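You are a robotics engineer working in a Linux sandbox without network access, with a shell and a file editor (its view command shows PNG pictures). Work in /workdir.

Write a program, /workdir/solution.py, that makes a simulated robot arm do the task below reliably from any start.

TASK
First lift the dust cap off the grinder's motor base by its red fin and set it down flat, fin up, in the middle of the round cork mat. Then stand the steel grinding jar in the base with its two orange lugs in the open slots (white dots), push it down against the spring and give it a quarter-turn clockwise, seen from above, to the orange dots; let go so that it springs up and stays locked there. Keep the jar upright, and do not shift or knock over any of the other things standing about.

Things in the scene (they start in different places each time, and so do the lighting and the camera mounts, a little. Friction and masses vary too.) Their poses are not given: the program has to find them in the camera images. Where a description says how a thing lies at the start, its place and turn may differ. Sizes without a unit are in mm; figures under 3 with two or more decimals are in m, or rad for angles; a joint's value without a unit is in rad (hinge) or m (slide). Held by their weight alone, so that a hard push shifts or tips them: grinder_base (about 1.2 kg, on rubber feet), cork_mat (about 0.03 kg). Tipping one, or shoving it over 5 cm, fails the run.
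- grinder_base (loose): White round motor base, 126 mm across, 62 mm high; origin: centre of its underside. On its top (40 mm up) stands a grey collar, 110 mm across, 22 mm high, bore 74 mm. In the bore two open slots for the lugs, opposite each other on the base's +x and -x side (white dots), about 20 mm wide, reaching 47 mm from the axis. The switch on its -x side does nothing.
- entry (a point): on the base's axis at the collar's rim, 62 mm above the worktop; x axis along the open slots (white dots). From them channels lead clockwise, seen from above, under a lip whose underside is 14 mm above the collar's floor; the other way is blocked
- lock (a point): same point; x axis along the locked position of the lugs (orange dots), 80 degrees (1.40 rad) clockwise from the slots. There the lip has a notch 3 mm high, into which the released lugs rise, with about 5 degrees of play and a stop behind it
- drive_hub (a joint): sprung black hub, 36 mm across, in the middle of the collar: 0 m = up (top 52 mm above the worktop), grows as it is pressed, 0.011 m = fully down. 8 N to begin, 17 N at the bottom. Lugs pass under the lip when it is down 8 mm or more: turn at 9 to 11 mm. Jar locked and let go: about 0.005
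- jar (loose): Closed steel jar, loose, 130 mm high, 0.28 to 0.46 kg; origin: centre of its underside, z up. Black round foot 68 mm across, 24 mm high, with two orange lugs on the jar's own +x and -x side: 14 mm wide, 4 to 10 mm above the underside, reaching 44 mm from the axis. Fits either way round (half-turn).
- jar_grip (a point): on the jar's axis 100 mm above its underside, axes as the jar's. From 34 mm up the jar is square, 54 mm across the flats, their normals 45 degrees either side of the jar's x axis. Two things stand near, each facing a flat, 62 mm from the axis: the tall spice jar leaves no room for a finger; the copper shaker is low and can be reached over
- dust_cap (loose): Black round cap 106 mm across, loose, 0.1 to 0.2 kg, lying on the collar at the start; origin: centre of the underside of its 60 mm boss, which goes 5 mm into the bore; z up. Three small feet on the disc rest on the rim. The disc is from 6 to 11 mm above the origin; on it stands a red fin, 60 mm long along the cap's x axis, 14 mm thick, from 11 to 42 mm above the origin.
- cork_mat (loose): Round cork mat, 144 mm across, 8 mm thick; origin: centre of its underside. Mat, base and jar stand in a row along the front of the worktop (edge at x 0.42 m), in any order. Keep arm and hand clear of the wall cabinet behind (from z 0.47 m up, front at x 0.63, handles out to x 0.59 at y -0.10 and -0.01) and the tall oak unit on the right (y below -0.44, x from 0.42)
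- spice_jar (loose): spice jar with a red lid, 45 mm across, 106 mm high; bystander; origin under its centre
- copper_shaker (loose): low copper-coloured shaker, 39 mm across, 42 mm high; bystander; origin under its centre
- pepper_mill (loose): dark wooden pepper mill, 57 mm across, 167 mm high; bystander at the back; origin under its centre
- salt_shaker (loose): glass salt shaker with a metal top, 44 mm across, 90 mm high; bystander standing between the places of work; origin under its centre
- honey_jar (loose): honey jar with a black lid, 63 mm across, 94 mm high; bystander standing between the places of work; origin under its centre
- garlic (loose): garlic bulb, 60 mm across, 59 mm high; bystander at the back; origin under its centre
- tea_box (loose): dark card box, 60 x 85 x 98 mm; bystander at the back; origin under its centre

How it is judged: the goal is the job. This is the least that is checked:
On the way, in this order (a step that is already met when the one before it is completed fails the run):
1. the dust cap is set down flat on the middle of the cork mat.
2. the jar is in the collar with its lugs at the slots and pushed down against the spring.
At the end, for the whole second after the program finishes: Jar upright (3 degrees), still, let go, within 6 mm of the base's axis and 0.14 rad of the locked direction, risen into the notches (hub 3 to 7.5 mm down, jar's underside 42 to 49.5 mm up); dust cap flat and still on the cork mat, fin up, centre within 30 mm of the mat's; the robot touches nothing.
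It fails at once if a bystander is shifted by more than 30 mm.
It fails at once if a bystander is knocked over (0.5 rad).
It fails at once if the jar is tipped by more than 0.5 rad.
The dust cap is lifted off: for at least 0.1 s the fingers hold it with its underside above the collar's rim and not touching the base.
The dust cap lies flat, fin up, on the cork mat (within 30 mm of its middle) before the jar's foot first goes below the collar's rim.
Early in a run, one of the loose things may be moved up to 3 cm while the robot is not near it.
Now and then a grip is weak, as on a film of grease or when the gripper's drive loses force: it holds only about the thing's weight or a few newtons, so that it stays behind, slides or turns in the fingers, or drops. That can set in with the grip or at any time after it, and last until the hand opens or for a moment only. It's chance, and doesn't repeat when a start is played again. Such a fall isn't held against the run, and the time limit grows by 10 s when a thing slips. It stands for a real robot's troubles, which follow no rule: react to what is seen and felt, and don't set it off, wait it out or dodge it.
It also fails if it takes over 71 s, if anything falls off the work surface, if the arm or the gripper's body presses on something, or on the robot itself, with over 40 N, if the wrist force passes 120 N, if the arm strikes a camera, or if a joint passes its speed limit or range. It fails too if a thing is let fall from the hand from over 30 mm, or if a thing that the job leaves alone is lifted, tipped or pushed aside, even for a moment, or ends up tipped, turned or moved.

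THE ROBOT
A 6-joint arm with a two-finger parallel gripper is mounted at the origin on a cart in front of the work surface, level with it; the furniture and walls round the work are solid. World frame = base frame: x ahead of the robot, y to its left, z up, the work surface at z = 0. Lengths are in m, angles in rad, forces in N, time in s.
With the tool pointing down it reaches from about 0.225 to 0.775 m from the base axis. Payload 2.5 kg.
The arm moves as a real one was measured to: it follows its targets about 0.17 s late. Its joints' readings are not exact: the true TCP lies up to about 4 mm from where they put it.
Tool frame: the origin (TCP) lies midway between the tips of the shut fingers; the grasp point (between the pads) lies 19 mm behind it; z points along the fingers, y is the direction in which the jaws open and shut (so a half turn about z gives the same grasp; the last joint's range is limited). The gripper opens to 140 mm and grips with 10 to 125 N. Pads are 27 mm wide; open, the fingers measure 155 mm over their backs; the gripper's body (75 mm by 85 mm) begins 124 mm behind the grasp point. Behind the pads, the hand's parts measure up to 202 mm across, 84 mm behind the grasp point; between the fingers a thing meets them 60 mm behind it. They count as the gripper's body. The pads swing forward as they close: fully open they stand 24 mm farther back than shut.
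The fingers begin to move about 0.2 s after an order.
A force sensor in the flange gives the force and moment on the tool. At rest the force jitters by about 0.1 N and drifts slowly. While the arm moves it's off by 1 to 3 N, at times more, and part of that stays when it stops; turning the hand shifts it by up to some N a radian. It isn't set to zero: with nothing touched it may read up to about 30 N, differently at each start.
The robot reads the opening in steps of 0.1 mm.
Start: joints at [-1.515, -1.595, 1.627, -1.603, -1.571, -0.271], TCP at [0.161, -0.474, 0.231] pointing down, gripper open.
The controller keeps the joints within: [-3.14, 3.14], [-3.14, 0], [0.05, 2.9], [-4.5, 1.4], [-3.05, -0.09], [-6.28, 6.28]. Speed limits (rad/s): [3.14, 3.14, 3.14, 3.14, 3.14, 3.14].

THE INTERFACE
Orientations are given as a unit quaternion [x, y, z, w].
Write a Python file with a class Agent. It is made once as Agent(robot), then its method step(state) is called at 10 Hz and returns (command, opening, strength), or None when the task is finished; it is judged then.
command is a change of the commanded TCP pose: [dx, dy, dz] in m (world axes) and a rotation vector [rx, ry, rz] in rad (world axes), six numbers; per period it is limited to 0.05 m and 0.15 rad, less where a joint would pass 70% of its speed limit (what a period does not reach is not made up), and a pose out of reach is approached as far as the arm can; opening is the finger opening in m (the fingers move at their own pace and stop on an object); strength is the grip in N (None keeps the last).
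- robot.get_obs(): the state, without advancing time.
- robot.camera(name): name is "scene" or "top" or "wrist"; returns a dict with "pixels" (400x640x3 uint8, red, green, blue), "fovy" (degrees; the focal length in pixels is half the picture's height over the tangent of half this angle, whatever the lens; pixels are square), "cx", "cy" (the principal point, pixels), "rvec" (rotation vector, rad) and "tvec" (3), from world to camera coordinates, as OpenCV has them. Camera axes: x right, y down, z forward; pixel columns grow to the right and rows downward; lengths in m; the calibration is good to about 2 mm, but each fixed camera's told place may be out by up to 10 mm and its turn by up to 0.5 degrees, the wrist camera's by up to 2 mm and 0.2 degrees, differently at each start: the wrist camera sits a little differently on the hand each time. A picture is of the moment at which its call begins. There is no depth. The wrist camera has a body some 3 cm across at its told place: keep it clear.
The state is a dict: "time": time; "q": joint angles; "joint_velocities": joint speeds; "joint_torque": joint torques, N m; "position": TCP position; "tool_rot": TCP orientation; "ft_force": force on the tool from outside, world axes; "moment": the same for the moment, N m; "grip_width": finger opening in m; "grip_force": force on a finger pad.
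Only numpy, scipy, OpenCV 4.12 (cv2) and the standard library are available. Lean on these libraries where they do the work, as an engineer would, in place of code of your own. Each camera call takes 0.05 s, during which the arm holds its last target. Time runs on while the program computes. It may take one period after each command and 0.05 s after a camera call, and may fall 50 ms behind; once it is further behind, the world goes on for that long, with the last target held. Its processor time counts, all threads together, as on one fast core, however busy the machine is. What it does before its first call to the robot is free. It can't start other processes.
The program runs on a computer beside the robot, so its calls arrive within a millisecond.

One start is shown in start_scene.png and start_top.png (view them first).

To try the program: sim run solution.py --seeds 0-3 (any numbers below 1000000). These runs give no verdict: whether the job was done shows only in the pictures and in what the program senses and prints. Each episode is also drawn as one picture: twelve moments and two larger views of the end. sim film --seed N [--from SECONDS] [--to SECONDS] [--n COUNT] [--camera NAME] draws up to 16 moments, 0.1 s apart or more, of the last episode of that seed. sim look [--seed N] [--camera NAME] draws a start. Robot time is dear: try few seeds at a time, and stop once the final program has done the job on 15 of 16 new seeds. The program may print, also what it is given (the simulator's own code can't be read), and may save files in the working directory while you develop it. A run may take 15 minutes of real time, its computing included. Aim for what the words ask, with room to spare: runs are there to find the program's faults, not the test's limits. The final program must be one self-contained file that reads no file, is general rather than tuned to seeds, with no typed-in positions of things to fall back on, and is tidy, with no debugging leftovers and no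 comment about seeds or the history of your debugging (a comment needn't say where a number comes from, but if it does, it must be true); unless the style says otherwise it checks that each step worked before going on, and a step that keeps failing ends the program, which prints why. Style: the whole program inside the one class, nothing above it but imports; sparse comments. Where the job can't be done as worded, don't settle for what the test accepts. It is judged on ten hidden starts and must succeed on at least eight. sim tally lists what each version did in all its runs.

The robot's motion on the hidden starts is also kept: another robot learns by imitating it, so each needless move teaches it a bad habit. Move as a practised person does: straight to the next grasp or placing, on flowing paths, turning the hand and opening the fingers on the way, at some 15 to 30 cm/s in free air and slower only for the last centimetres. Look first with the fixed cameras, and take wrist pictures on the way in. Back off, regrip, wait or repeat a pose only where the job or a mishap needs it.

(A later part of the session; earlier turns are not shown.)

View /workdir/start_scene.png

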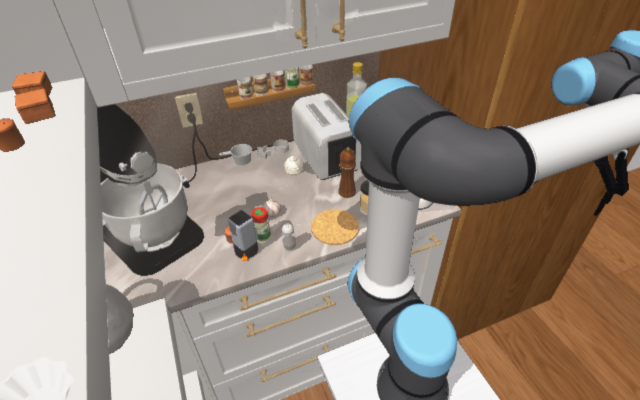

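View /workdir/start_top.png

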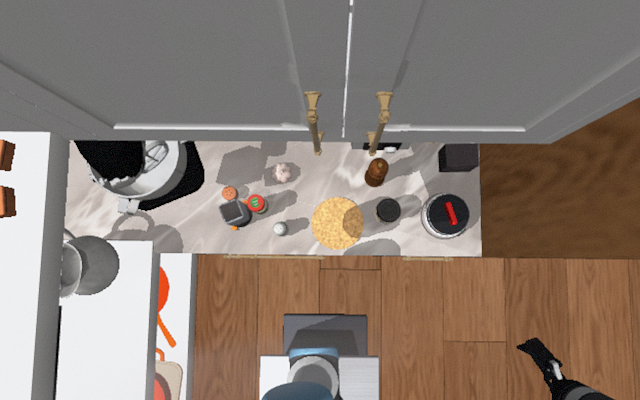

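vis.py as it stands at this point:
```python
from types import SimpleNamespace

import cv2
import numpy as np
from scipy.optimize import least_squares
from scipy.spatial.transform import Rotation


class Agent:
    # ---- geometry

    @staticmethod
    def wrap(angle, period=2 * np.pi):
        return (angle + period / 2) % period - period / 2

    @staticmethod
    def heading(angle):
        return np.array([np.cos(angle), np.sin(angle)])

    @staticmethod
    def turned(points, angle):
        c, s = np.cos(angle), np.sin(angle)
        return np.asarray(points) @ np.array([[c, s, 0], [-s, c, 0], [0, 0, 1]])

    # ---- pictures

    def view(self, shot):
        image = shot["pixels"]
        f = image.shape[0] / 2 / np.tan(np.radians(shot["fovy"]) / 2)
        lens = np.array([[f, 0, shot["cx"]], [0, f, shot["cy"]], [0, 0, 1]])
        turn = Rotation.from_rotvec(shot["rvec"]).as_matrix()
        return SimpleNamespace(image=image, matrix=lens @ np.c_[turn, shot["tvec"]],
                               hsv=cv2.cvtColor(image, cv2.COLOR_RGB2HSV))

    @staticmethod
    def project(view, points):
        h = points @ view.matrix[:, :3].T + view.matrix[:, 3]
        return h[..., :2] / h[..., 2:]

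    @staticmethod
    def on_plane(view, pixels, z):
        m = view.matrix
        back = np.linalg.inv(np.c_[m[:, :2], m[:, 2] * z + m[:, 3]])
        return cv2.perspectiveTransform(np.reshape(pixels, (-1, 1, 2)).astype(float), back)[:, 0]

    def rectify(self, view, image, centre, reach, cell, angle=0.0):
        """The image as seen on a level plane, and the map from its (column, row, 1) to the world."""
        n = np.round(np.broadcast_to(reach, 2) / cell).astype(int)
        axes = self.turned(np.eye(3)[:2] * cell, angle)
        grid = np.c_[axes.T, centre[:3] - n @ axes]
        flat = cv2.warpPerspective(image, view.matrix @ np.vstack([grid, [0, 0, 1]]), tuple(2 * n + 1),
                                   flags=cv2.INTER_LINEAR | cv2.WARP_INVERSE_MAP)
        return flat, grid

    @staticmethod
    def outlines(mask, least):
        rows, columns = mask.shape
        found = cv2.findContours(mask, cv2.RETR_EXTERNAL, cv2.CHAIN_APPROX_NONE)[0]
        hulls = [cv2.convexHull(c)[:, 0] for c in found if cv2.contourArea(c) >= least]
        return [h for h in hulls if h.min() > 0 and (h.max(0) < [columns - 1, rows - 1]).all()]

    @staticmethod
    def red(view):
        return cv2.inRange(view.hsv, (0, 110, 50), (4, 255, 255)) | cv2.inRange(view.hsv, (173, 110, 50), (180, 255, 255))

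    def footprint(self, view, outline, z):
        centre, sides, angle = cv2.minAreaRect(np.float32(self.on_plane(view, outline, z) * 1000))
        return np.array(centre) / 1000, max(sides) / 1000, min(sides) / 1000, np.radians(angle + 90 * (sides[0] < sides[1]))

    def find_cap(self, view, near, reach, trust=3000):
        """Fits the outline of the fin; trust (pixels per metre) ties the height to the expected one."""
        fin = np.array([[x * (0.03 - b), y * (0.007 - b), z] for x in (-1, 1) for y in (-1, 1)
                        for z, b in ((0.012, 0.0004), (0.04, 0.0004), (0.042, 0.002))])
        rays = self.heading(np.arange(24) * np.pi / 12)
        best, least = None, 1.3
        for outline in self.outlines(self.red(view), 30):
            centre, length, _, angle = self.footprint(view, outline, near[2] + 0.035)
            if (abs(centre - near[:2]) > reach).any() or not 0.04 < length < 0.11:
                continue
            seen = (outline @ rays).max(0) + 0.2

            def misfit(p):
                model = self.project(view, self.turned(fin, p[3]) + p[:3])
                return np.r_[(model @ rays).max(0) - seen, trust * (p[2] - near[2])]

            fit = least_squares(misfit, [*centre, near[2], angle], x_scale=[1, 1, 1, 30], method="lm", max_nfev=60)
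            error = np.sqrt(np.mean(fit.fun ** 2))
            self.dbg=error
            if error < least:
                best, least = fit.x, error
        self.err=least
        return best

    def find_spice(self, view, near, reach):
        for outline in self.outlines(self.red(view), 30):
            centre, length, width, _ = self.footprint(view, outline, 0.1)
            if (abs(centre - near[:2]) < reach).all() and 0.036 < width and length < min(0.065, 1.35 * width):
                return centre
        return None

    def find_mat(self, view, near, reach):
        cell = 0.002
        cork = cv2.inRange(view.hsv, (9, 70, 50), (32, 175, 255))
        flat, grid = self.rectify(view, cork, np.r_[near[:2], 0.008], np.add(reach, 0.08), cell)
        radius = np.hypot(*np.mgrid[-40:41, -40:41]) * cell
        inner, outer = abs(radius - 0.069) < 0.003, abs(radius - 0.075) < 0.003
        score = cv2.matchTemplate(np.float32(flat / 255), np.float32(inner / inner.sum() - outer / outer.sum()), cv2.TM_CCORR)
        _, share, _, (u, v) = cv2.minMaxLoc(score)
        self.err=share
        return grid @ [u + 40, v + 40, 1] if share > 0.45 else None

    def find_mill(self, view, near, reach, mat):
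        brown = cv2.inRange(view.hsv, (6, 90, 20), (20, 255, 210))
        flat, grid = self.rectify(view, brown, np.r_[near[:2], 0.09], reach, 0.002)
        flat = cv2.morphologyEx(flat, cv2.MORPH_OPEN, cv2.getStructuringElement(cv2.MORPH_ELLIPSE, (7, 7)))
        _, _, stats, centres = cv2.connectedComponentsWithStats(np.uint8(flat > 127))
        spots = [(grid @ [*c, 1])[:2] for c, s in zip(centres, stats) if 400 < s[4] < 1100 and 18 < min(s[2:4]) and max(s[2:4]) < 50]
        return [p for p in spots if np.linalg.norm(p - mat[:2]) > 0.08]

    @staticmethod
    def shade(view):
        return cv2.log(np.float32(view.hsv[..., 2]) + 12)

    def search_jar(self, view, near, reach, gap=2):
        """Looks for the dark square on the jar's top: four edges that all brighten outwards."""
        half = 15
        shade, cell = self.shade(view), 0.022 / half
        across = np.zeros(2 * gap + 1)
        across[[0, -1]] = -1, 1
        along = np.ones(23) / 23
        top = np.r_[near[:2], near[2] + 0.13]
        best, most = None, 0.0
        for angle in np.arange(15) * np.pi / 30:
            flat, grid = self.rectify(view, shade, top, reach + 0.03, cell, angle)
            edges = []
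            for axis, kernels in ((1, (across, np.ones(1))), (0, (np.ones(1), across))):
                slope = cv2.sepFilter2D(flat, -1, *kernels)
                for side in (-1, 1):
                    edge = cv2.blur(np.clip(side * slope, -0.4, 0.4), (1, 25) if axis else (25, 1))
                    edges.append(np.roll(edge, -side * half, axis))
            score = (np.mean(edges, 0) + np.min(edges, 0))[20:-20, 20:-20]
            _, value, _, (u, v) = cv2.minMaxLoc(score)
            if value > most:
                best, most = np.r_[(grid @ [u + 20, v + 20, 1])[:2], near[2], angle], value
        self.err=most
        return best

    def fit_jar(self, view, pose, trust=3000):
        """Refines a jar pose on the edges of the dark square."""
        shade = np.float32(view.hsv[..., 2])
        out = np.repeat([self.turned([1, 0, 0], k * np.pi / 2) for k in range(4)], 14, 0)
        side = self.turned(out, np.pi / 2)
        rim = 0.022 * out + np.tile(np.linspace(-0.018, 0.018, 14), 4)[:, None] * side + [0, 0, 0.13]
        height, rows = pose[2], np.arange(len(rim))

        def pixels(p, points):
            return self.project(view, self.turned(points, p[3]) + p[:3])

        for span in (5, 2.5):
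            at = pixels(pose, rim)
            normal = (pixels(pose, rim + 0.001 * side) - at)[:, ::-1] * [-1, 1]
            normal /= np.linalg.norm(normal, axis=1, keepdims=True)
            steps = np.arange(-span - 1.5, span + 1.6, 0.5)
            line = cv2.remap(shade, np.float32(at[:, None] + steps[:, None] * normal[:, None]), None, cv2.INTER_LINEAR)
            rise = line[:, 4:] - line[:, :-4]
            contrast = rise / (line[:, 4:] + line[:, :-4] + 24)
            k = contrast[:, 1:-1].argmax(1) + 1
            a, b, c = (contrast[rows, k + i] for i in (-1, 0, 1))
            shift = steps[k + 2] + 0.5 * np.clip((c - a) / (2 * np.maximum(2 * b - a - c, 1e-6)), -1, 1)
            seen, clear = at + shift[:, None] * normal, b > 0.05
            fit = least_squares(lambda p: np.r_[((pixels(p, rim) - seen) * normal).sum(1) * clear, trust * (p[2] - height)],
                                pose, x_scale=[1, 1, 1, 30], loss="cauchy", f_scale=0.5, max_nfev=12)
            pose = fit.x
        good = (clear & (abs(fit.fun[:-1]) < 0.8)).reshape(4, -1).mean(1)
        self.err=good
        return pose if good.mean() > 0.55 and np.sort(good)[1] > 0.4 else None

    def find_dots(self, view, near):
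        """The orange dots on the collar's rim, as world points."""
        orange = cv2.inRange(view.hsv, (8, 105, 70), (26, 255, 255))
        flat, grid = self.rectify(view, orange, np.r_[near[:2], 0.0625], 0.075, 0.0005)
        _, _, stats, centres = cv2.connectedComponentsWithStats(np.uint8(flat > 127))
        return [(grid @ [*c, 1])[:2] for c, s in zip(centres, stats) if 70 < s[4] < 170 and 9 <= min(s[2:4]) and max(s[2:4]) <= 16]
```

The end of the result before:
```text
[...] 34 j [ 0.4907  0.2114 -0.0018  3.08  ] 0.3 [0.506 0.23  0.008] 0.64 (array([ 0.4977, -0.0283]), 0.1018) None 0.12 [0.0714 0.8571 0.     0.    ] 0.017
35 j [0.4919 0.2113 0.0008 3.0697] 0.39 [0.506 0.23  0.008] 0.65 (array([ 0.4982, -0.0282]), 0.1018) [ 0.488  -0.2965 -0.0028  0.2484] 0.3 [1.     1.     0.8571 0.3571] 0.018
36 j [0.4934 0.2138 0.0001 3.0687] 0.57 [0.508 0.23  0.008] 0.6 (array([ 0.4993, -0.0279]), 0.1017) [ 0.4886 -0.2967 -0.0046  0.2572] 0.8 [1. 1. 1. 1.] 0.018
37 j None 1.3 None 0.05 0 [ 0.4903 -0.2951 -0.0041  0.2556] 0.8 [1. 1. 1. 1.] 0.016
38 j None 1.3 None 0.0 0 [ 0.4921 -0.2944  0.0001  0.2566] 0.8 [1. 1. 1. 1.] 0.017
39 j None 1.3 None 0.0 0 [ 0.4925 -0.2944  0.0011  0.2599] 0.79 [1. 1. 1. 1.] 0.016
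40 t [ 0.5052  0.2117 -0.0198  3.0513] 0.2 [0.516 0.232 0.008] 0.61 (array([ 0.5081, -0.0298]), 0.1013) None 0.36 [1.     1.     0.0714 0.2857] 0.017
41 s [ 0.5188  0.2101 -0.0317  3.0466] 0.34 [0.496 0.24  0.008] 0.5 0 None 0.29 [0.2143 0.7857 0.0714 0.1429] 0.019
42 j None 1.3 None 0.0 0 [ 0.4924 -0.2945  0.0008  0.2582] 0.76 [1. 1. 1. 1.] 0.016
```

```bash
cd /workdir; cat > solution.py <<'E'
from collections import deque
from types import SimpleNamespace

import cv2
import numpy as np
from scipy.optimize import least_squares
from scipy.spatial.transform import Rotation


class Agent:
    """Uncaps the grinder and locks its jar in. Poses are (x, y, z, yaw); the hand always points down."""

    MAT_TOP, CAP_SEAT, RIM, HUB_UP, HUB_DOWN = 0.008, 0.057, 0.062, 0.052, 0.041
    JAR_HEIGHT, SQUARE, DOT_RADIUS, LOCK_TURN = 0.13, 0.022, 0.0508, 1.40
    CAP_HOLD, CAP_OPENING, CAP_FORCE = 0.019, 0.046, 35
    JAR_HOLD, JAR_OPENING, JAR_FORCE = 0.083, 0.078, 80
    SPEED, ACCELERATION = 0.03, 0.007  # per period
    TRIES = 4
    # The cabinet's handles and the oak unit's corner, with the berth the tool's axis gives them.
    FURNITURE = (((0.597, -0.10), 0.07), ((0.597, -0.01), 0.07), ((0.42, -0.44), 0.125))

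    def __init__(self, robot):
        cv2.setNumThreads(1)
        self.robot = robot
        self.state = self.pose = self.target = None
        self.opening, self.strength = self.CAP_OPENING, self.CAP_FORCE
        self.ticks = 0
        self.forces = deque(maxlen=7)
        self.obstacles = list(self.FURNITURE)
        self.cap = self.mat = self.jar = self.spice = self.base = None
        self.locks, self.lugs = [], []
        self.sighted, self.strayed = set(), set()
        self.held = self.gripped = None
        self.slid = self.seated = False
        self.plan = self.job()

    def step(self, state):
        self.state = state
        self.ticks += 1
        self.forces.append(np.array(state["ft_force"]))
        axes = Rotation.from_quat(state["tool_rot"]).as_matrix()
        self.pose = np.r_[state["position"], np.arctan2(axes[1, 0], axes[0, 0])]
        if self.target is None:
            self.target = self.pose.copy()
        self.pose[3] = self.target[3] + self.wrap(self.pose[3] - self.target[3])
        try:
            wanted = next(self.plan)
        except StopIteration:
            return None
        except RuntimeError as reason:
            print("Stopped:", reason)
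            return None
        limit = np.array([0.034, 0.034, 0.034, 0.14])
        change = np.clip(wanted - self.target, -limit, limit)
        self.target = self.target + change
        return [*change[:3], 0.0, 0.0, change[3]], self.opening, self.strength

    # The job

    def job(self):
        self.survey()
        yield from self.persist(self.move_cap)
        yield from self.persist(self.mount_jar)
        yield from self.glide(self.target + [0, 0, 0.075, 0])
        yield from self.settle()
        print("Done: the cap is on the mat and the jar is locked.")

    def persist(self, action):
        for _ in range(self.TRIES):
            trouble = yield from action()
            if trouble is None:
                return
            print(f"At {self.state['time']:.1f} s {trouble}.")
        raise RuntimeError(f"after {self.TRIES} tries {trouble}")

    def survey(self):
        view = self.view("top")
        worktop, reach = np.array([0.55, 0.0, self.CAP_SEAT]), np.array([0.15, 0.44])
        self.cap = self.find_cap(view, worktop, reach)
        self.mat = self.find_mat(view, worktop, reach)
        self.spice = self.find_spice(view, worktop, reach)
        if self.spice is not None:
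            self.jar = self.search_jar(view, np.r_[self.spice, 0.0], 0.095)
        for name in ("cap", "mat", "spice", "jar"):
            if getattr(self, name) is None:
                raise RuntimeError(f"the top camera does not show the {name}")
        self.base = self.cap[:2].copy()
        self.lugs += self.find_lugs(view, self.jar)
        self.obstacles += [(spot, 0.11) for spot in self.find_mill(view, worktop + [0.08, 0, 0], reach)]

    def move_cap(self):
        self.opening = self.CAP_OPENING
        if "cap" in self.strayed:
            yield from self.seek("cap", self.watch_cap)
        yaw = self.choose_yaw(self.cap, self.cap[3])
        if not (yield from self.reach_for("cap", lambda: self.hand_at(self.cap, self.CAP_HOLD, yaw, np.pi),
                                          self.watch_cap, arrive=0.135)):
            return "the hand did not get to the cap"
        if not (yield from self.grip(0.014, self.CAP_FORCE)):
            return "the grip on the cap was not firm"

        source, home = self.target.copy(), self.cap.copy()
        self.gripped, self.slid = self.fin_ends(self.view("wrist")), False
        yaw = min(source[3] + np.arange(-15, 16) / 10, key=lambda a: abs(a - source[3]) + self.crowding(self.mat, a))
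        rest = self.MAT_TOP + source[2] - home[2]
        passes_jar = min(home[1], self.mat[1]) - 0.1 < self.jar[1] < max(home[1], self.mat[1]) + 0.1
        arrived = yield from self.travel(
            lambda: np.r_[self.mat[:2], rest + (0.025 if self.slid or "cap" in self.strayed else 0.004), yaw],
            self.watch_carried_cap, leave=0.125 if "cap" in self.strayed else 0.11,
            clear=0.175 if passes_jar else 0.15, arrive=0.085, upset=lambda: self.losing(0.014, source))
        self.strayed.add("cap")
        if not arrived:
            if self.holds(0.014):
                yield from self.put_back(source)
            self.cap = np.r_[self.pose[:2], home[2] / 2, self.pose[3]]
            yield from self.release(self.CAP_OPENING)
            return "the cap slipped"
        yield from self.touch_down(rest)
        yield from self.release(self.CAP_OPENING)

        self.cap = np.r_[self.pose[:2], self.MAT_TOP, self.pose[3]]
        seen = self.find_cap(self.view("wrist"), self.cap, 0.05)
        if seen is None:
            yield from self.seek("cap", self.watch_cap)
            seen = self.cap
        if self.apart(seen, self.mat) > 0.018 or abs(seen[2] - self.MAT_TOP) > 0.012:
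            return "the cap was not lying in the middle of the mat"
        return None

    def mount_jar(self):
        if "jar" in self.strayed:
            yield from self.seek("jar", self.watch_jar)
        if self.apart(self.jar, self.spice) < 0.11:
            bearing = np.arctan2(*(self.spice - self.jar[:2])[::-1])
            yaw = self.choose_yaw(self.jar, bearing + self.wrap(self.jar[3] - bearing, np.pi / 2))
        else:
            yaw = self.target[3] + self.wrap(self.jar[3] - self.target[3], np.pi / 2)
        if not (yield from self.reach_for("jar", lambda: self.hand_at(self.jar, self.JAR_HOLD, yaw, np.pi / 2),
                                          self.watch_jar, arrive=0.15)):
            return "the hand did not get to the jar"
        self.strayed.add("jar")
        if not self.locks:
            self.watch_base(self.view("top"))
        if not self.locks or not self.lugs:
            return "the base's dots or the jar's lugs had not been seen"
        if not (yield from self.grip(0.054, self.JAR_FORCE)):
            return "the grip on the jar was not firm"

        self.held, self.gripped, self.slid = self.in_hand(self.jar), None, False
        self.held[[1, 3]] = 0.0
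        self.watch_carried_jar(self.view("wrist"))
        lug = np.copysign(np.pi / 4, np.sin(2 * (np.array(self.lugs) - self.pose[3])).sum())
        trouble = None if self.seated else (yield from self.carry_jar(lug))
        trouble = trouble or (yield from self.press_jar()) or (yield from self.turn_jar(lug))
        self.jar, self.lugs = self.in_world(self.held), [self.pose[3] + lug]
        pressed = self.fit_jar(self.view("wrist"), self.jar, free=True)
        yield from self.release(self.JAR_OPENING)
        return trouble or self.check_lock(pressed)

    def carry_jar(self, lug):
        source = self.target.copy()
        yaw = self.choose_yaw(self.base, self.lock() + self.LOCK_TURN - lug, self.LOCK_TURN)
        leave, clear = (0.066, 0.072) if self.apart(source, self.base) < 0.03 else (0.105, 0.13)
        arrived = yield from self.travel(
            lambda: self.jar_over_base(self.RIM + 0.007, yaw), self.watch_carried_jar,
            leave=leave + self.JAR_HOLD, clear=clear + self.JAR_HOLD, arrive=0.1 + self.JAR_HOLD,
            upset=lambda: self.losing(0.054, source))
        if not arrived:
            if self.holds(0.054):
                yield from self.put_back(source, self.watch_carried_jar, lambda: -self.held[2] - self.JAR_HOLD)
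            return "the jar slipped"
        for _ in range(self.TRIES):
            if (yield from self.enter_collar(yaw)):
                self.seated = True
                return None
            if not self.holds(0.054):
                return "the jar slipped"
            print(f"At {self.state['time']:.1f} s the jar caught on the rim.")
            yield from self.glide(self.jar_over_base(self.RIM + 0.007, yaw))
            yield from self.settle()
        yield from self.touch_down(self.RIM - self.held[2])
        return "the jar would not go into the collar"

    def enter_collar(self, yaw):
        idle, height = np.median(self.forces, 0), self.RIM + 0.007
        for _ in range(30):
            self.glance(self.watch_carried_jar, 2)
            if not self.holds(0.054):
                break
            if self.pose[2] + self.held[2] < self.HUB_UP + 0.003:
                return True
            if self.forces[-1][2] - idle[2] > 10:
                break
            if height < self.RIM or self.apart(self.pose, self.jar_over_base(height, yaw)) < 0.002:
                height = max(height - 0.0025, self.HUB_UP - 0.004)
            yield self.jar_over_base(height, yaw)
        yield self.pose
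        return False

    def press_jar(self):
        self.idle = np.median(self.forces, 0)
        for _ in range(50):
            self.glance(self.watch_carried_jar)
            height, push = self.pose[2] + self.held[2], self.forces[-1] - self.idle
            if not self.firm(0.054) or self.held[2] + self.JAR_HOLD > 0.008 or height < self.HUB_DOWN - 0.006:
                return "the jar slipped while being pressed"
            if push[2] > 21 and height < self.HUB_DOWN + 0.004:
                yield np.r_[self.target[:2], self.pose[2] - 0.0002, self.target[3]]
                return None
            if push[2] > 32:
                break
            pace = 0.002 if self.target[2] + self.held[2] > self.HUB_DOWN + 0.003 else 0.0006
            yield self.target + np.r_[self.give(push), -pace, 0]
        yield self.pose
        return "the jar would not go down"

    def turn_jar(self, lug):
        start, shift, slack = self.target.copy(), np.zeros(2), 0
        turn = self.wrap(self.lock() - lug - start[3] + self.LOCK_TURN / 2, np.pi) - self.LOCK_TURN / 2
        for share in np.r_[self.ramp(0.3 * abs(turn)), 1, 1]:
            push = self.forces[-1] - self.idle
            slack = slack + 1 if push[2] < 7 else 0
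            if slack > 1 or not self.firm(0.054):
                yield from self.settle()
                return "the jar slipped while being turned"
            shift += self.give(push)
            yield start + np.r_[shift, 0, share * turn]
        return None

    def check_lock(self, pressed):
        freed = self.fit_jar(self.view("wrist"), self.jar + [0, 0, 0.005, 0], free=True)
        if pressed is None or freed is None:
            return "the jar could not be seen in the base"
        if abs(self.wrap(freed[3] + np.pi / 4 - self.lock(), np.pi / 2)) > 0.1:
            return "the jar was not turned to the orange dots"
        if not 0.003 < freed[2] - pressed[2] < 0.008:
            return "the jar did not spring up into the notches"
        return None

    # Handling

    def reach_for(self, name, goal, watch, arrive):
        idle = self.forces[-1][2]

        def bumped():
            return self.forces[-1][2] - idle > 15

        if name in self.strayed and self.apart(goal(), self.target) < 0.008:
            yield from self.glide(goal())
        else:
            self.sighted.discard(name)
            if not (yield from self.travel(goal, watch, leave=0.14 if name in self.strayed else 0.085, clear=0.165,
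                                           arrive=arrive, sure=lambda: name in self.sighted, upset=bumped)):
                self.strayed.add(name)
                yield from self.glide(np.r_[self.target[:2], 0.18, self.target[3]])
                return False
        yield from self.settle(0.004)
        return True

    def grip(self, width, strength):
        opening, self.opening, self.strength = self.opening, 0.0, strength
        for tick in range(10):
            before = self.state["grip_width"]
            yield self.target
            if self.firm(width):
                return True
            if tick > 4 and before == self.state["grip_width"]:
                break
        yield from self.release(opening)
        return False

    def release(self, opening):
        self.opening = opening
        for _ in range(12):
            yield self.target
            if self.state["grip_width"] > opening - 0.002:
                return
        raise RuntimeError("the fingers do not open")

    def holds(self, width):
        return self.state["grip_width"] > width - 0.006

    def firm(self, width):
        return abs(self.state["grip_width"] - width) < 0.004 and self.state["grip_force"] > self.strength / 2

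    def losing(self, width, source):
        """The load is gone, or is slipping while it can still be put back where it stood."""
        return not self.holds(width) or ((self.slid or not self.firm(width)) and self.apart(self.target, source) < 0.002)

    def put_back(self, source, watch=None, sag=lambda: 0.012):
        yield from self.settle(0.004)
        if watch:
            watch(self.view("wrist"))
        rest = source[2] + sag()
        yield from self.glide(np.r_[source[:2], min(rest + 0.008, self.target[2]), source[3]])
        yield from self.touch_down(rest)

    def touch_down(self, rest):
        idle = np.median(self.forces, 0)[2]
        while self.forces[-1][2] - idle < 3.5 and self.pose[2] > rest - 0.008 and self.state["grip_width"] > 0.005:
            yield self.target - [0, 0, 0.002 if self.target[2] > rest + 0.005 else 0.0008, 0]
        yield np.r_[self.target[:2], self.pose[2], self.target[3]]

    @staticmethod
    def give(push):
        side = np.linalg.norm(push[:2])
        return push[:2] / max(side, 1) * np.clip((side - 4) * 2e-5, 0, 0.0004)

    # Motion

    def ramp(self, distance):
        """The share of a move that is done after each period."""
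        distance = max(distance, 1e-4)
        rise = min(self.SPEED / self.ACCELERATION, np.sqrt(distance / self.ACCELERATION))
        ticks = np.arange(np.ceil(distance / (self.ACCELERATION * rise) + rise)) + 0.5
        speed = np.minimum(np.minimum(ticks, ticks[::-1]), rise)
        return np.cumsum(speed) / speed.sum()

    def glide(self, goal):
        start = self.target.copy()
        for share in self.ramp(2 * np.linalg.norm((goal - start) * [1, 1, 1, 0.15])):
            yield start + share * (goal - start)

    def settle(self, within=0.001):
        for _ in range(6):
            if np.linalg.norm((self.pose - self.target) * [1, 1, 1, 0.05]) < within:
                return
            yield self.target

    def travel(self, goal, watch, leave, clear, arrive, sure=lambda: True, upset=lambda: False):
        """One arch to a goal that the pictures keep correcting. It moves sideways from the height leave,
        crosses at clear, and is over the goal again at arrive; it only comes down once sure of the goal."""
        start, aim = self.target.copy(), goal()
        clear = max(clear, start[2], aim[2]) + 1e-4
        bow = self.detour(start[:2], aim[:2])
        up, down = self.ramp(clear - start[2]), self.ramp(1.4 * (clear - aim[2]))
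        over = self.ramp(max(np.hypot(self.apart(start, aim), 3 * np.linalg.norm(bow)), 0.25 * abs(aim[3] - start[3])))
        over = np.r_[np.zeros(np.searchsorted(up, (leave - start[2]) / (clear - start[2]))), over]
        descent = max(len(over) - np.searchsorted(down, (clear - arrive) / (clear - aim[2])), len(up))
        tick = 0
        while tick < max(descent + len(down), len(over)):
            self.glance(watch)
            if upset() or descent > len(over) + 12:
                return False
            error = goal() - aim
            aim += np.clip(0.5 * error, -0.008, 0.008)
            if tick == descent and not (sure() and np.linalg.norm(error[:2]) < 0.012):
                descent += 1
            share = over[min(tick, len(over) - 1)]
            pose = start + share * (aim - start)
            pose[:2] += 4 * share * (1 - share) * bow
            pose[2] = start[2] + up[min(tick, len(up) - 1)] * (clear - start[2])
            if tick >= descent:
                pose[2] += down[min(tick - descent, len(down) - 1)] * (aim[2] - clear)
            tick += 1
            yield pose
        return True

    def detour(self, start, end):
        """The least bow towards the robot that keeps a path clear of the tall obstacles."""
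        length = self.apart(start, end)
        side = np.array([start[1] - end[1], end[0] - start[0]]) / max(length, 1e-6)
        side *= -np.sign(side @ start)
        share = np.linspace(0, 1, 40)[:, None]
        for depth in np.linspace(0, min(0.07, length / 4), 15):
            path = start + share * (end - start) + 4 * share * (1 - share) * depth * side
            gaps = [(np.linalg.norm(path - spot, axis=1), berth) for spot, berth in self.obstacles]
            if all(gap.min() > min(berth, gap[0], gap[-1]) - 0.002 for gap, berth in gaps):
                break
        return depth * side

    def crowding(self, place, yaw):
        """A cost for bringing the wrist camera near the oak unit."""
        return 200 * max(0.0, -0.395 - place[1] - self.turned([0.069, 0.02, 0], yaw)[1])

    def choose_yaw(self, place, yaw, sweep=0.0):
        def cost(a):
            crowding = max(self.crowding(place, b) for b in np.linspace(a, a - sweep, 8))
            return abs(a - self.target[3]) + 0.3 * abs(a) + crowding

        return min(self.wrap(yaw, np.pi) + np.pi * np.arange(-1, 2), key=cost)

    def hand_at(self, thing, hold, yaw, symmetry):
        return np.r_[thing[:2], thing[2] + hold, yaw + self.wrap(thing[3] - yaw, symmetry)]

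    def jar_over_base(self, height, yaw):
        return np.r_[np.r_[self.base, height] - self.turned(self.held[:3], yaw), yaw]

    def in_hand(self, thing):
        return np.r_[self.turned(thing[:3] - self.pose[:3], -self.pose[3]), thing[3] - self.pose[3]]

    def in_world(self, held):
        return self.pose + np.r_[self.turned(held[:3], self.pose[3]), held[3]]

    # Keeping track of things

    def glance(self, watch, every=3):
        if self.ticks % every == 0:
            watch(self.view("wrist"))

    def seek(self, name, watch):
        """Finds a thing again after a mishap: from here, from higher up, then from in front of the worktop."""
        self.sighted.discard(name)
        x, y, z, yaw = self.target
        for lookout in ([x, y, z, yaw], [x, y, max(z, 0.18), yaw], [0.42, max(y, -0.3), 0.21, 0.0]):
            yield from self.glide(np.array(lookout))
            yield from self.settle(0.004)
            watch(self.view("wrist"))
            if name in self.sighted:
                return
        raise RuntimeError(f"the {name} is not to be found standing upright")

    def note(self, name, pose):
        if pose is not None:
            setattr(self, name, pose)
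            if self.apart(pose, self.pose) < 0.25:
                self.sighted.add(name)

    def watch_cap(self, view):
        strayed = "cap" in self.strayed
        if strayed and "cap" not in self.sighted or self.pose[2] > self.cap[2] + 0.035:
            cap = self.find_cap(view, self.cap, 0.25 if strayed else 0.06, free=strayed)
            self.note("cap", cap)
            if cap is not None and strayed:
                cap[2] = self.support(cap, self.CAP_SEAT)
            elif cap is not None:
                self.base = cap[:2].copy()
        self.note("mat", self.find_mat(view, self.mat, 0.055))

    def watch_carried_cap(self, view):
        self.slid |= bool(abs(self.fin_ends(view) - self.gripped).max() > 4)
        self.note("mat", self.find_mat(view, self.mat, 0.055))
        self.watch_base(view)

    def watch_jar(self, view):
        strayed = "jar" in self.strayed
        if self.pose[2] > 0.1:
            self.opening = self.JAR_OPENING
        for height in (self.jar[2], 0.0, self.HUB_UP) if strayed else (0.0,):
            jar = self.search_jar(view, np.r_[self.jar[:2], height], 0.055)
            jar = None if jar is None else self.fit_jar(view, jar, free=strayed)
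            if jar is not None:
                jar[2] = self.support(jar, jar[2]) if strayed else 0.0
                self.note("jar", jar)
                self.note("spice", self.find_spice(view, self.spice, 0.055))
                self.lugs += [] if self.seated else self.find_lugs(view, jar)
                break
        self.watch_base(view)

    def watch_carried_jar(self, view):
        expected = self.in_world(self.held)
        for sag in (0.0, 0.008, 0.018, 0.03):
            jar = self.fit_jar(view, expected - [0, 0, sag, 0], free=True)
            if jar is not None:
                seen = self.in_hand(jar)
                if self.gripped is None:
                    self.gripped = seen[2] - self.held[2]
                self.held = seen - [0, 0, self.gripped, 0]
                break
        self.slid |= bool(abs(self.held[2] + self.JAR_HOLD) > 0.004)
        self.watch_base(view)

    def watch_base(self, view):
        if self.seated:
            return
        dots = self.find_dots(view, self.base)
        for a, b in ((a, b) for i, a in enumerate(dots) for b in dots[:i]):
            if abs(self.apart(a, b) - 2 * self.DOT_RADIUS) < 0.003 and self.apart((a + b) / 2, self.base) < 0.035:
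                self.locks.append(np.arctan2(*(a - b)[::-1]))
                if view.name == "wrist":
                    self.base = (a + b) / 2
                return
        for dot in dots if self.locks else ():
            spoke = self.DOT_RADIUS * self.heading(self.lock())
            centre = dot - spoke * np.sign(spoke @ (dot - self.base))
            if self.apart(centre, self.base) < 0.008:
                self.base = centre

    def lock(self):
        last = self.locks[-1]
        return last + np.median(self.wrap(np.array(self.locks) - last, np.pi))

    def support(self, thing, on_base):
        """The height of what a thing stands on, unless it is seen well above that."""
        if self.apart(thing, self.base) < 0.05:
            level = on_base
        else:
            level = self.MAT_TOP if self.apart(thing, self.mat) < 0.075 else 0.0
        return level if thing[2] < level + 0.01 else thing[2]

    # Pictures

    def view(self, name):
        shot = self.robot.camera(name)
        image = shot["pixels"]
        focal = image.shape[0] / 2 / np.tan(np.radians(shot["fovy"]) / 2)
        lens = np.array([[focal, 0, shot["cx"]], [0, focal, shot["cy"]], [0, 0, 1]])
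        matrix = lens @ np.c_[Rotation.from_rotvec(shot["rvec"]).as_matrix(), shot["tvec"]]
        return SimpleNamespace(name=name, matrix=matrix, hsv=cv2.cvtColor(image, cv2.COLOR_RGB2HSV))

    @staticmethod
    def project(view, points):
        rays = points @ view.matrix[:, :3].T + view.matrix[:, 3]
        return rays[..., :2] / rays[..., 2:]

    def rectify(self, view, image, centre, reach, cell, angle=0.0):
        """The image as seen on a level plane, and the map from its (column, row, 1) to the world."""
        half = np.round(np.broadcast_to(reach, 2) / cell).astype(int)
        axes = self.turned(np.eye(3)[:2] * cell, angle)
        grid = np.c_[axes.T, centre[:3] - half @ axes]
        flat = cv2.warpPerspective(image, view.matrix @ np.vstack([grid, [0, 0, 1]]), tuple(2 * half + 1),
                                   flags=cv2.INTER_LINEAR | cv2.WARP_INVERSE_MAP)
        return flat, grid

    def patches(self, view, low, high, centre, reach, cell, thinnest):
        """Patches of one colour on a level plane: centre, area in square mm, greatest extent in mm."""
        flat, grid = self.rectify(view, cv2.inRange(view.hsv, low, high), centre, reach, cell)
        brush = cv2.getStructuringElement(cv2.MORPH_ELLIPSE, (thinnest, thinnest))
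        _, _, stats, centres = cv2.connectedComponentsWithStats(cv2.morphologyEx(np.uint8(flat > 127), cv2.MORPH_OPEN, brush))
        mm = cell * 1000
        return [((grid @ [*c, 1])[:2], s[4] * mm ** 2, max(s[2:4]) * mm) for c, s in zip(centres[1:], stats[1:])]

    @staticmethod
    def red(view):
        return cv2.inRange(view.hsv, (0, 110, 50), (4, 255, 255)) | cv2.inRange(view.hsv, (173, 110, 50), (180, 255, 255))

    def red_things(self, view, near, reach, z):
        """Whole red blobs: outline in pixels, then centre, length, width and direction at height z."""
        mask, m = self.red(view), view.matrix
        to_plane = np.linalg.inv(np.c_[m[:, :2], m[:, 2] * z + m[:, 3]])
        for contour in cv2.findContours(mask, cv2.RETR_EXTERNAL, cv2.CHAIN_APPROX_SIMPLE)[0]:
            hull = cv2.convexHull(contour)
            if cv2.contourArea(hull) < 30 or hull.min() == 0 or (hull + 1 == mask.shape[::-1]).any():
                continue
            centre, sides, angle = cv2.minAreaRect(cv2.perspectiveTransform(np.float32(hull), to_plane))
            if (abs(centre - near[:2]) < reach).all():
                yield hull[:, 0], np.array(centre), max(sides), min(sides), np.radians(angle + 90 * (sides[0] < sides[1]))

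    def find_cap(self, view, near, reach, free=False):
        """Fits the fin's outline, at the expected height unless that is left free."""
        fin = np.array([[x * (0.03 - a - b), y * (0.005 + a - b), z] for x in (-1, 1) for y in (-1, 1)
                        for a in (0, 0.002) for z, b in ((0.013, 0), (0.04, 0), (0.042, 0.002))])
        rays = self.heading(np.arange(24) * np.pi / 12)
        best, least = None, 2.0 if free else 1.3
        for outline, centre, length, width, angle in self.red_things(view, near, reach, near[2] + 0.035):
            if not max(0.04, 1.25 * width) < length < 0.11:
                continue
            seen = (outline @ rays).max(0) + 0.3

            def misfit(p):
                model = self.project(view, self.turned(fin, p[3]) + p[:3])
                return np.r_[(model @ rays).max(0) - seen, (5 if free else 3000) * (p[2] - near[2])]

            fit = least_squares(misfit, [*centre, near[2], angle], x_scale=[1, 1, 1, 30], max_nfev=15)
            error = np.sqrt(np.mean(fit.fun ** 2))
            if error < least:
                best, least = fit.x, error
        return best

    def fin_ends(self, view):
        """The first and last picture row of the fin between the fingers."""
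        u, v = self.project(view, self.pose[:3] + [0, 0, 0.02]).astype(int)
        rows = np.flatnonzero(np.count_nonzero(self.red(view)[v - 70:v + 70, u - 15:u + 15], axis=1) > 3)
        return rows[[0, -1]] if len(rows) else np.zeros(2)

    def find_spice(self, view, near, reach):
        for _, centre, length, width, _ in self.red_things(view, near, reach, 0.1):
            if width > 0.036 and length < min(0.065, 1.35 * width):
                return centre
        return None

    def find_mat(self, view, near, reach):
        cell, half = 0.002, 40
        cork = cv2.inRange(view.hsv, (9, 70, 50), (32, 175, 255))
        flat, grid = self.rectify(view, cork, np.r_[near[:2], self.MAT_TOP], reach + cell * half, cell)
        radius = np.hypot(*np.mgrid[-half:half + 1, -half:half + 1]) * cell
        inner, outer = abs(radius - 0.069) < 0.003, abs(radius - 0.075) < 0.003
        edge = np.float32(inner / inner.sum() - outer / outer.sum())
        _, share, _, (u, v) = cv2.minMaxLoc(cv2.matchTemplate(np.float32(flat / 255), edge, cv2.TM_CCORR))
        return grid @ [u + half, v + half, 1] if share > 0.33 else None

    def find_mill(self, view, near, reach):
        brown = self.patches(view, (6, 90, 20), (20, 255, 210), np.r_[near[:2], 0.09], reach, 0.002, 7)
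        return [spot for spot, area, extent in brown if 1600 < area < 4400 and extent < 100 and self.apart(spot, self.mat) > 0.08]

    def find_dots(self, view, near):
        orange = self.patches(view, (8, 105, 70), (28, 255, 255), np.r_[near, self.RIM], 0.085, 0.0005, 3)
        return [spot for spot, area, extent in orange if 20 < area < 42 and extent <= 8]

    def find_lugs(self, view, jar):
        """Directions from the jar's axis in which a lug shows under a corner."""
        orange = self.patches(view, (11, 130, 70), (28, 255, 255), jar[:3] + [0, 0, 0.009], 0.09, 0.001, 3)
        return [a for a in jar[3] + np.pi / 4 + np.arange(4) * np.pi / 2 for spot, area, _ in orange
                if 30 < area < 280 and self.apart(spot, jar[:2] + 0.039 * self.heading(a)) < 0.007]

    def search_jar(self, view, near, reach):
        """Looks for the dark square on the jar's top: four edges that all brighten outwards."""
        half, border = 15, 20
        shade, cell = cv2.log(np.float32(view.hsv[..., 2]) + 12), self.SQUARE / half
        top = np.r_[near[:2], near[2] + self.JAR_HEIGHT]
        across = np.array([[-1.0, 0, 0, 0, 1]])
        best, most = None, 0.2
        for angle in np.arange(15) * np.pi / 30:
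            flat, grid = self.rectify(view, shade, top, reach + border * cell, cell, angle)
            edges = []
            for axis, kernel, along in ((1, across, (1, 25)), (0, across.T, (25, 1))):
                edge = cv2.blur(np.clip(cv2.filter2D(flat, -1, kernel), -0.4, 0.4), along)
                edges += [side * np.roll(edge, -side * half, axis) for side in (-1, 1)]
            _, score, _, (u, v) = cv2.minMaxLoc((np.mean(edges, 0) + np.min(edges, 0))[border:-border, border:-border])
            if score > most:
                best, most = np.r_[(grid @ [u + border, v + border, 1])[:2], near[2], angle], score
        return best

    def fit_jar(self, view, pose, free=False):
        """Refines the jar's pose on the edges of the dark square."""
        shade, height = np.float32(view.hsv[..., 2]), pose[2]
        out = np.repeat([self.turned([1, 0, 0], k * np.pi / 2) for k in range(4)], 14, 0)
        along = self.turned(out, np.pi / 2)
        rim = self.SQUARE * out + np.tile(np.linspace(-0.018, 0.018, 14), 4)[:, None] * along + [0, 0, self.JAR_HEIGHT]

        def pixels(p, points=rim):
            return self.project(view, self.turned(points, p[3]) + p[:3])

        def misfit(p):
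            return np.r_[((pixels(p) - seen) * normal).sum(1) * sharp, (10 if free else 300) * (p[2] - height)]

        for span in (6.5, 4.0):
            at, steps = pixels(pose), np.arange(-span, span + 0.1, 0.5)
            normal = (pixels(pose, rim + 0.001 * along) - at)[:, ::-1] * [-1, 1]
            normal /= np.linalg.norm(normal, axis=1, keepdims=True)
            lines = cv2.remap(shade, np.float32(at[:, None] + steps[:, None] * normal[:, None]), None, cv2.INTER_LINEAR)
            contrast = (lines[:, 4:] - lines[:, :-4]) / (lines[:, 4:] + lines[:, :-4] + 24)
            peak = contrast[:, 1:-1].argmax(1) + 1
            a, b, c = (contrast[np.arange(len(rim)), peak + i] for i in (-1, 0, 1))
            shift = steps[peak + 2] + 0.5 * np.clip((c - a) / (2 * np.maximum(2 * b - a - c, 1e-6)), -1, 1)
            seen, sharp = at + shift[:, None] * normal, b > 0.05
            fit = least_squares(misfit, pose, x_scale=[1, 1, 1, 30], loss="cauchy", f_scale=0.5, max_nfev=12)
            pose = fit.x
        agreed = (sharp & (abs(fit.fun[:-1]) < 0.8)).reshape(4, -1).mean(1)
        return pose if agreed.mean() > 0.55 and np.sort(agreed)[1] > 0.4 else None

    # Geometry

    @staticmethod
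    def wrap(angle, period=2 * np.pi):
        return (angle + period / 2) % period - period / 2

    @staticmethod
    def heading(angle):
        return np.array([np.cos(angle), np.sin(angle)])

    @staticmethod
    def turned(points, angle):
        c, s = np.cos(angle), np.sin(angle)
        return np.asarray(points) @ np.array([[c, s, 0], [-s, c, 0], [0, 0, 1]])

    @staticmethod
    def apart(a, b):
        return np.hypot(a[0] - b[0], a[1] - b[1])
E
cat > tail.txt <<'E'

import pickle, copy, time as _t
_A=Agent
class Agent(_A):
    def __init__(s,r):
        s.L=[];s.P=[]
        class W:
            def camera(_,n):
                c=r.camera(n); s.P.append((len(s.L),n,c)); return c
        super().__init__(W())
    def check_lock(s,p):
        f=s.fit_jar(s.view("wrist"), s.jar + [0, 0, 0.005, 0], free=True)
        if f is not None and p is not None: print('lock rise %.1f z %.1f yaw %.3f off %.1f locks %d sd %.3f'%(1e3*(f[2]-p[2]),1e3*f[2],s.wrap(f[3]+np.pi/4-s.lock(),np.pi/2),1e3*s.apart(f,s.base),len(s.locks),np.std(s.wrap(np.array(s.locks)-s.lock(),np.pi))))
        return super().check_lock(p)
    def step(s,st):
        t=_t.process_time()
        try: o=super().step(st)
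        except Exception:
            import traceback; print(traceback.format_exc()); o=None
        g=s.plan;ph=[]
        while g is not None and hasattr(g,'gi_code'): ph.append(g.gi_code.co_name); g=g.gi_yieldfrom
        s.L.append(dict(st=st,ph='/'.join(ph[2:]),cpu=_t.process_time()-t,**{k:copy.copy(getattr(s,k)) for k in 'pose target cap mat jar spice base held slid locks lugs sighted'.split()}))
        if o is None:
            k=int(abs(s.L[0]['st']['ft_force'][0])*1e7); pickle.dump((s.L,s.P),open('d/r%d.pkl'%k,'wb')); print('KEY',k)
        return o
E
cat > go.sh <<'E'
cat solution.py tail.txt $2 > dev.py
sim run dev.py --seeds $1 | awk '/^seed [0-9]+:/{s=$2+0} /KEY/{system("mv d/r"$2".pkl d/run"s".pkl");next} !/printed:/{sub(/\(forces smoothed.*limit\)/,"");print}'
E
cat > lg.py <<'E'
import pickle,sys,numpy as np
np.set_printoptions(precision=1,suppress=True,linewidth=250,floatmode='fixed')
L,P=pickle.load(open(f'd/run{sys.argv[1]}.pkl','rb'));a,b=map(float,sys.argv[2:4]);ks=sys.argv[4:]
pi={p[0] for p in P}
def f(v):
    if not isinstance(v,np.ndarray): return len(v) if isinstance(v,list) else v
    return v*np.array([1e3,1e3,1e3,57.3])[:len(v)]
for i,l in enumerate(L):
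    s=l['st']
    if a<=s['time']<=b: print('%.2f'%s['time'],'*' if i in pi else ' ',l['ph'].split('/')[-1][:8],f(l['pose']),'%.1f'%(1e3*l['target'][2]),s['ft_force']-L[0]['st']['ft_force'],'%.1f %.0f'%(s['grip_width']*1e3,s['grip_force']),*[f(l[k]) for k in ks])
print('cpu',max(l['cpu'] for l in L))
E
cat > pv.py <<'E'
import pickle,sys,numpy as np,cv2
L,P=pickle.load(open(f'd/run{sys.argv[1]}.pkl','rb'));a,b=map(float,sys.argv[2:4])
Q=[p for p in P if a<=L[p[0]]['st']['time']<=b]
Q=[Q[i] for i in sorted(set(np.linspace(0,len(Q)-1,12).round().astype(int)))];I=[]
for i,n,c in Q:
    im=c['pixels'][...,::-1].copy();cv2.putText(im,'%.2f %s'%(L[i]['st']['time'],L[i]['ph']),(5,20),0,.6,(0,255,0),2);I.append(im)
while len(I)%3:I.append(I[0]*0)
cv2.imwrite('d/T.png',np.vstack([np.hstack(I[i:i+3]) for i in range(0,len(I),3)]))
E
bash go.sh 2; python3 lg.py 2 0 99 base held
```

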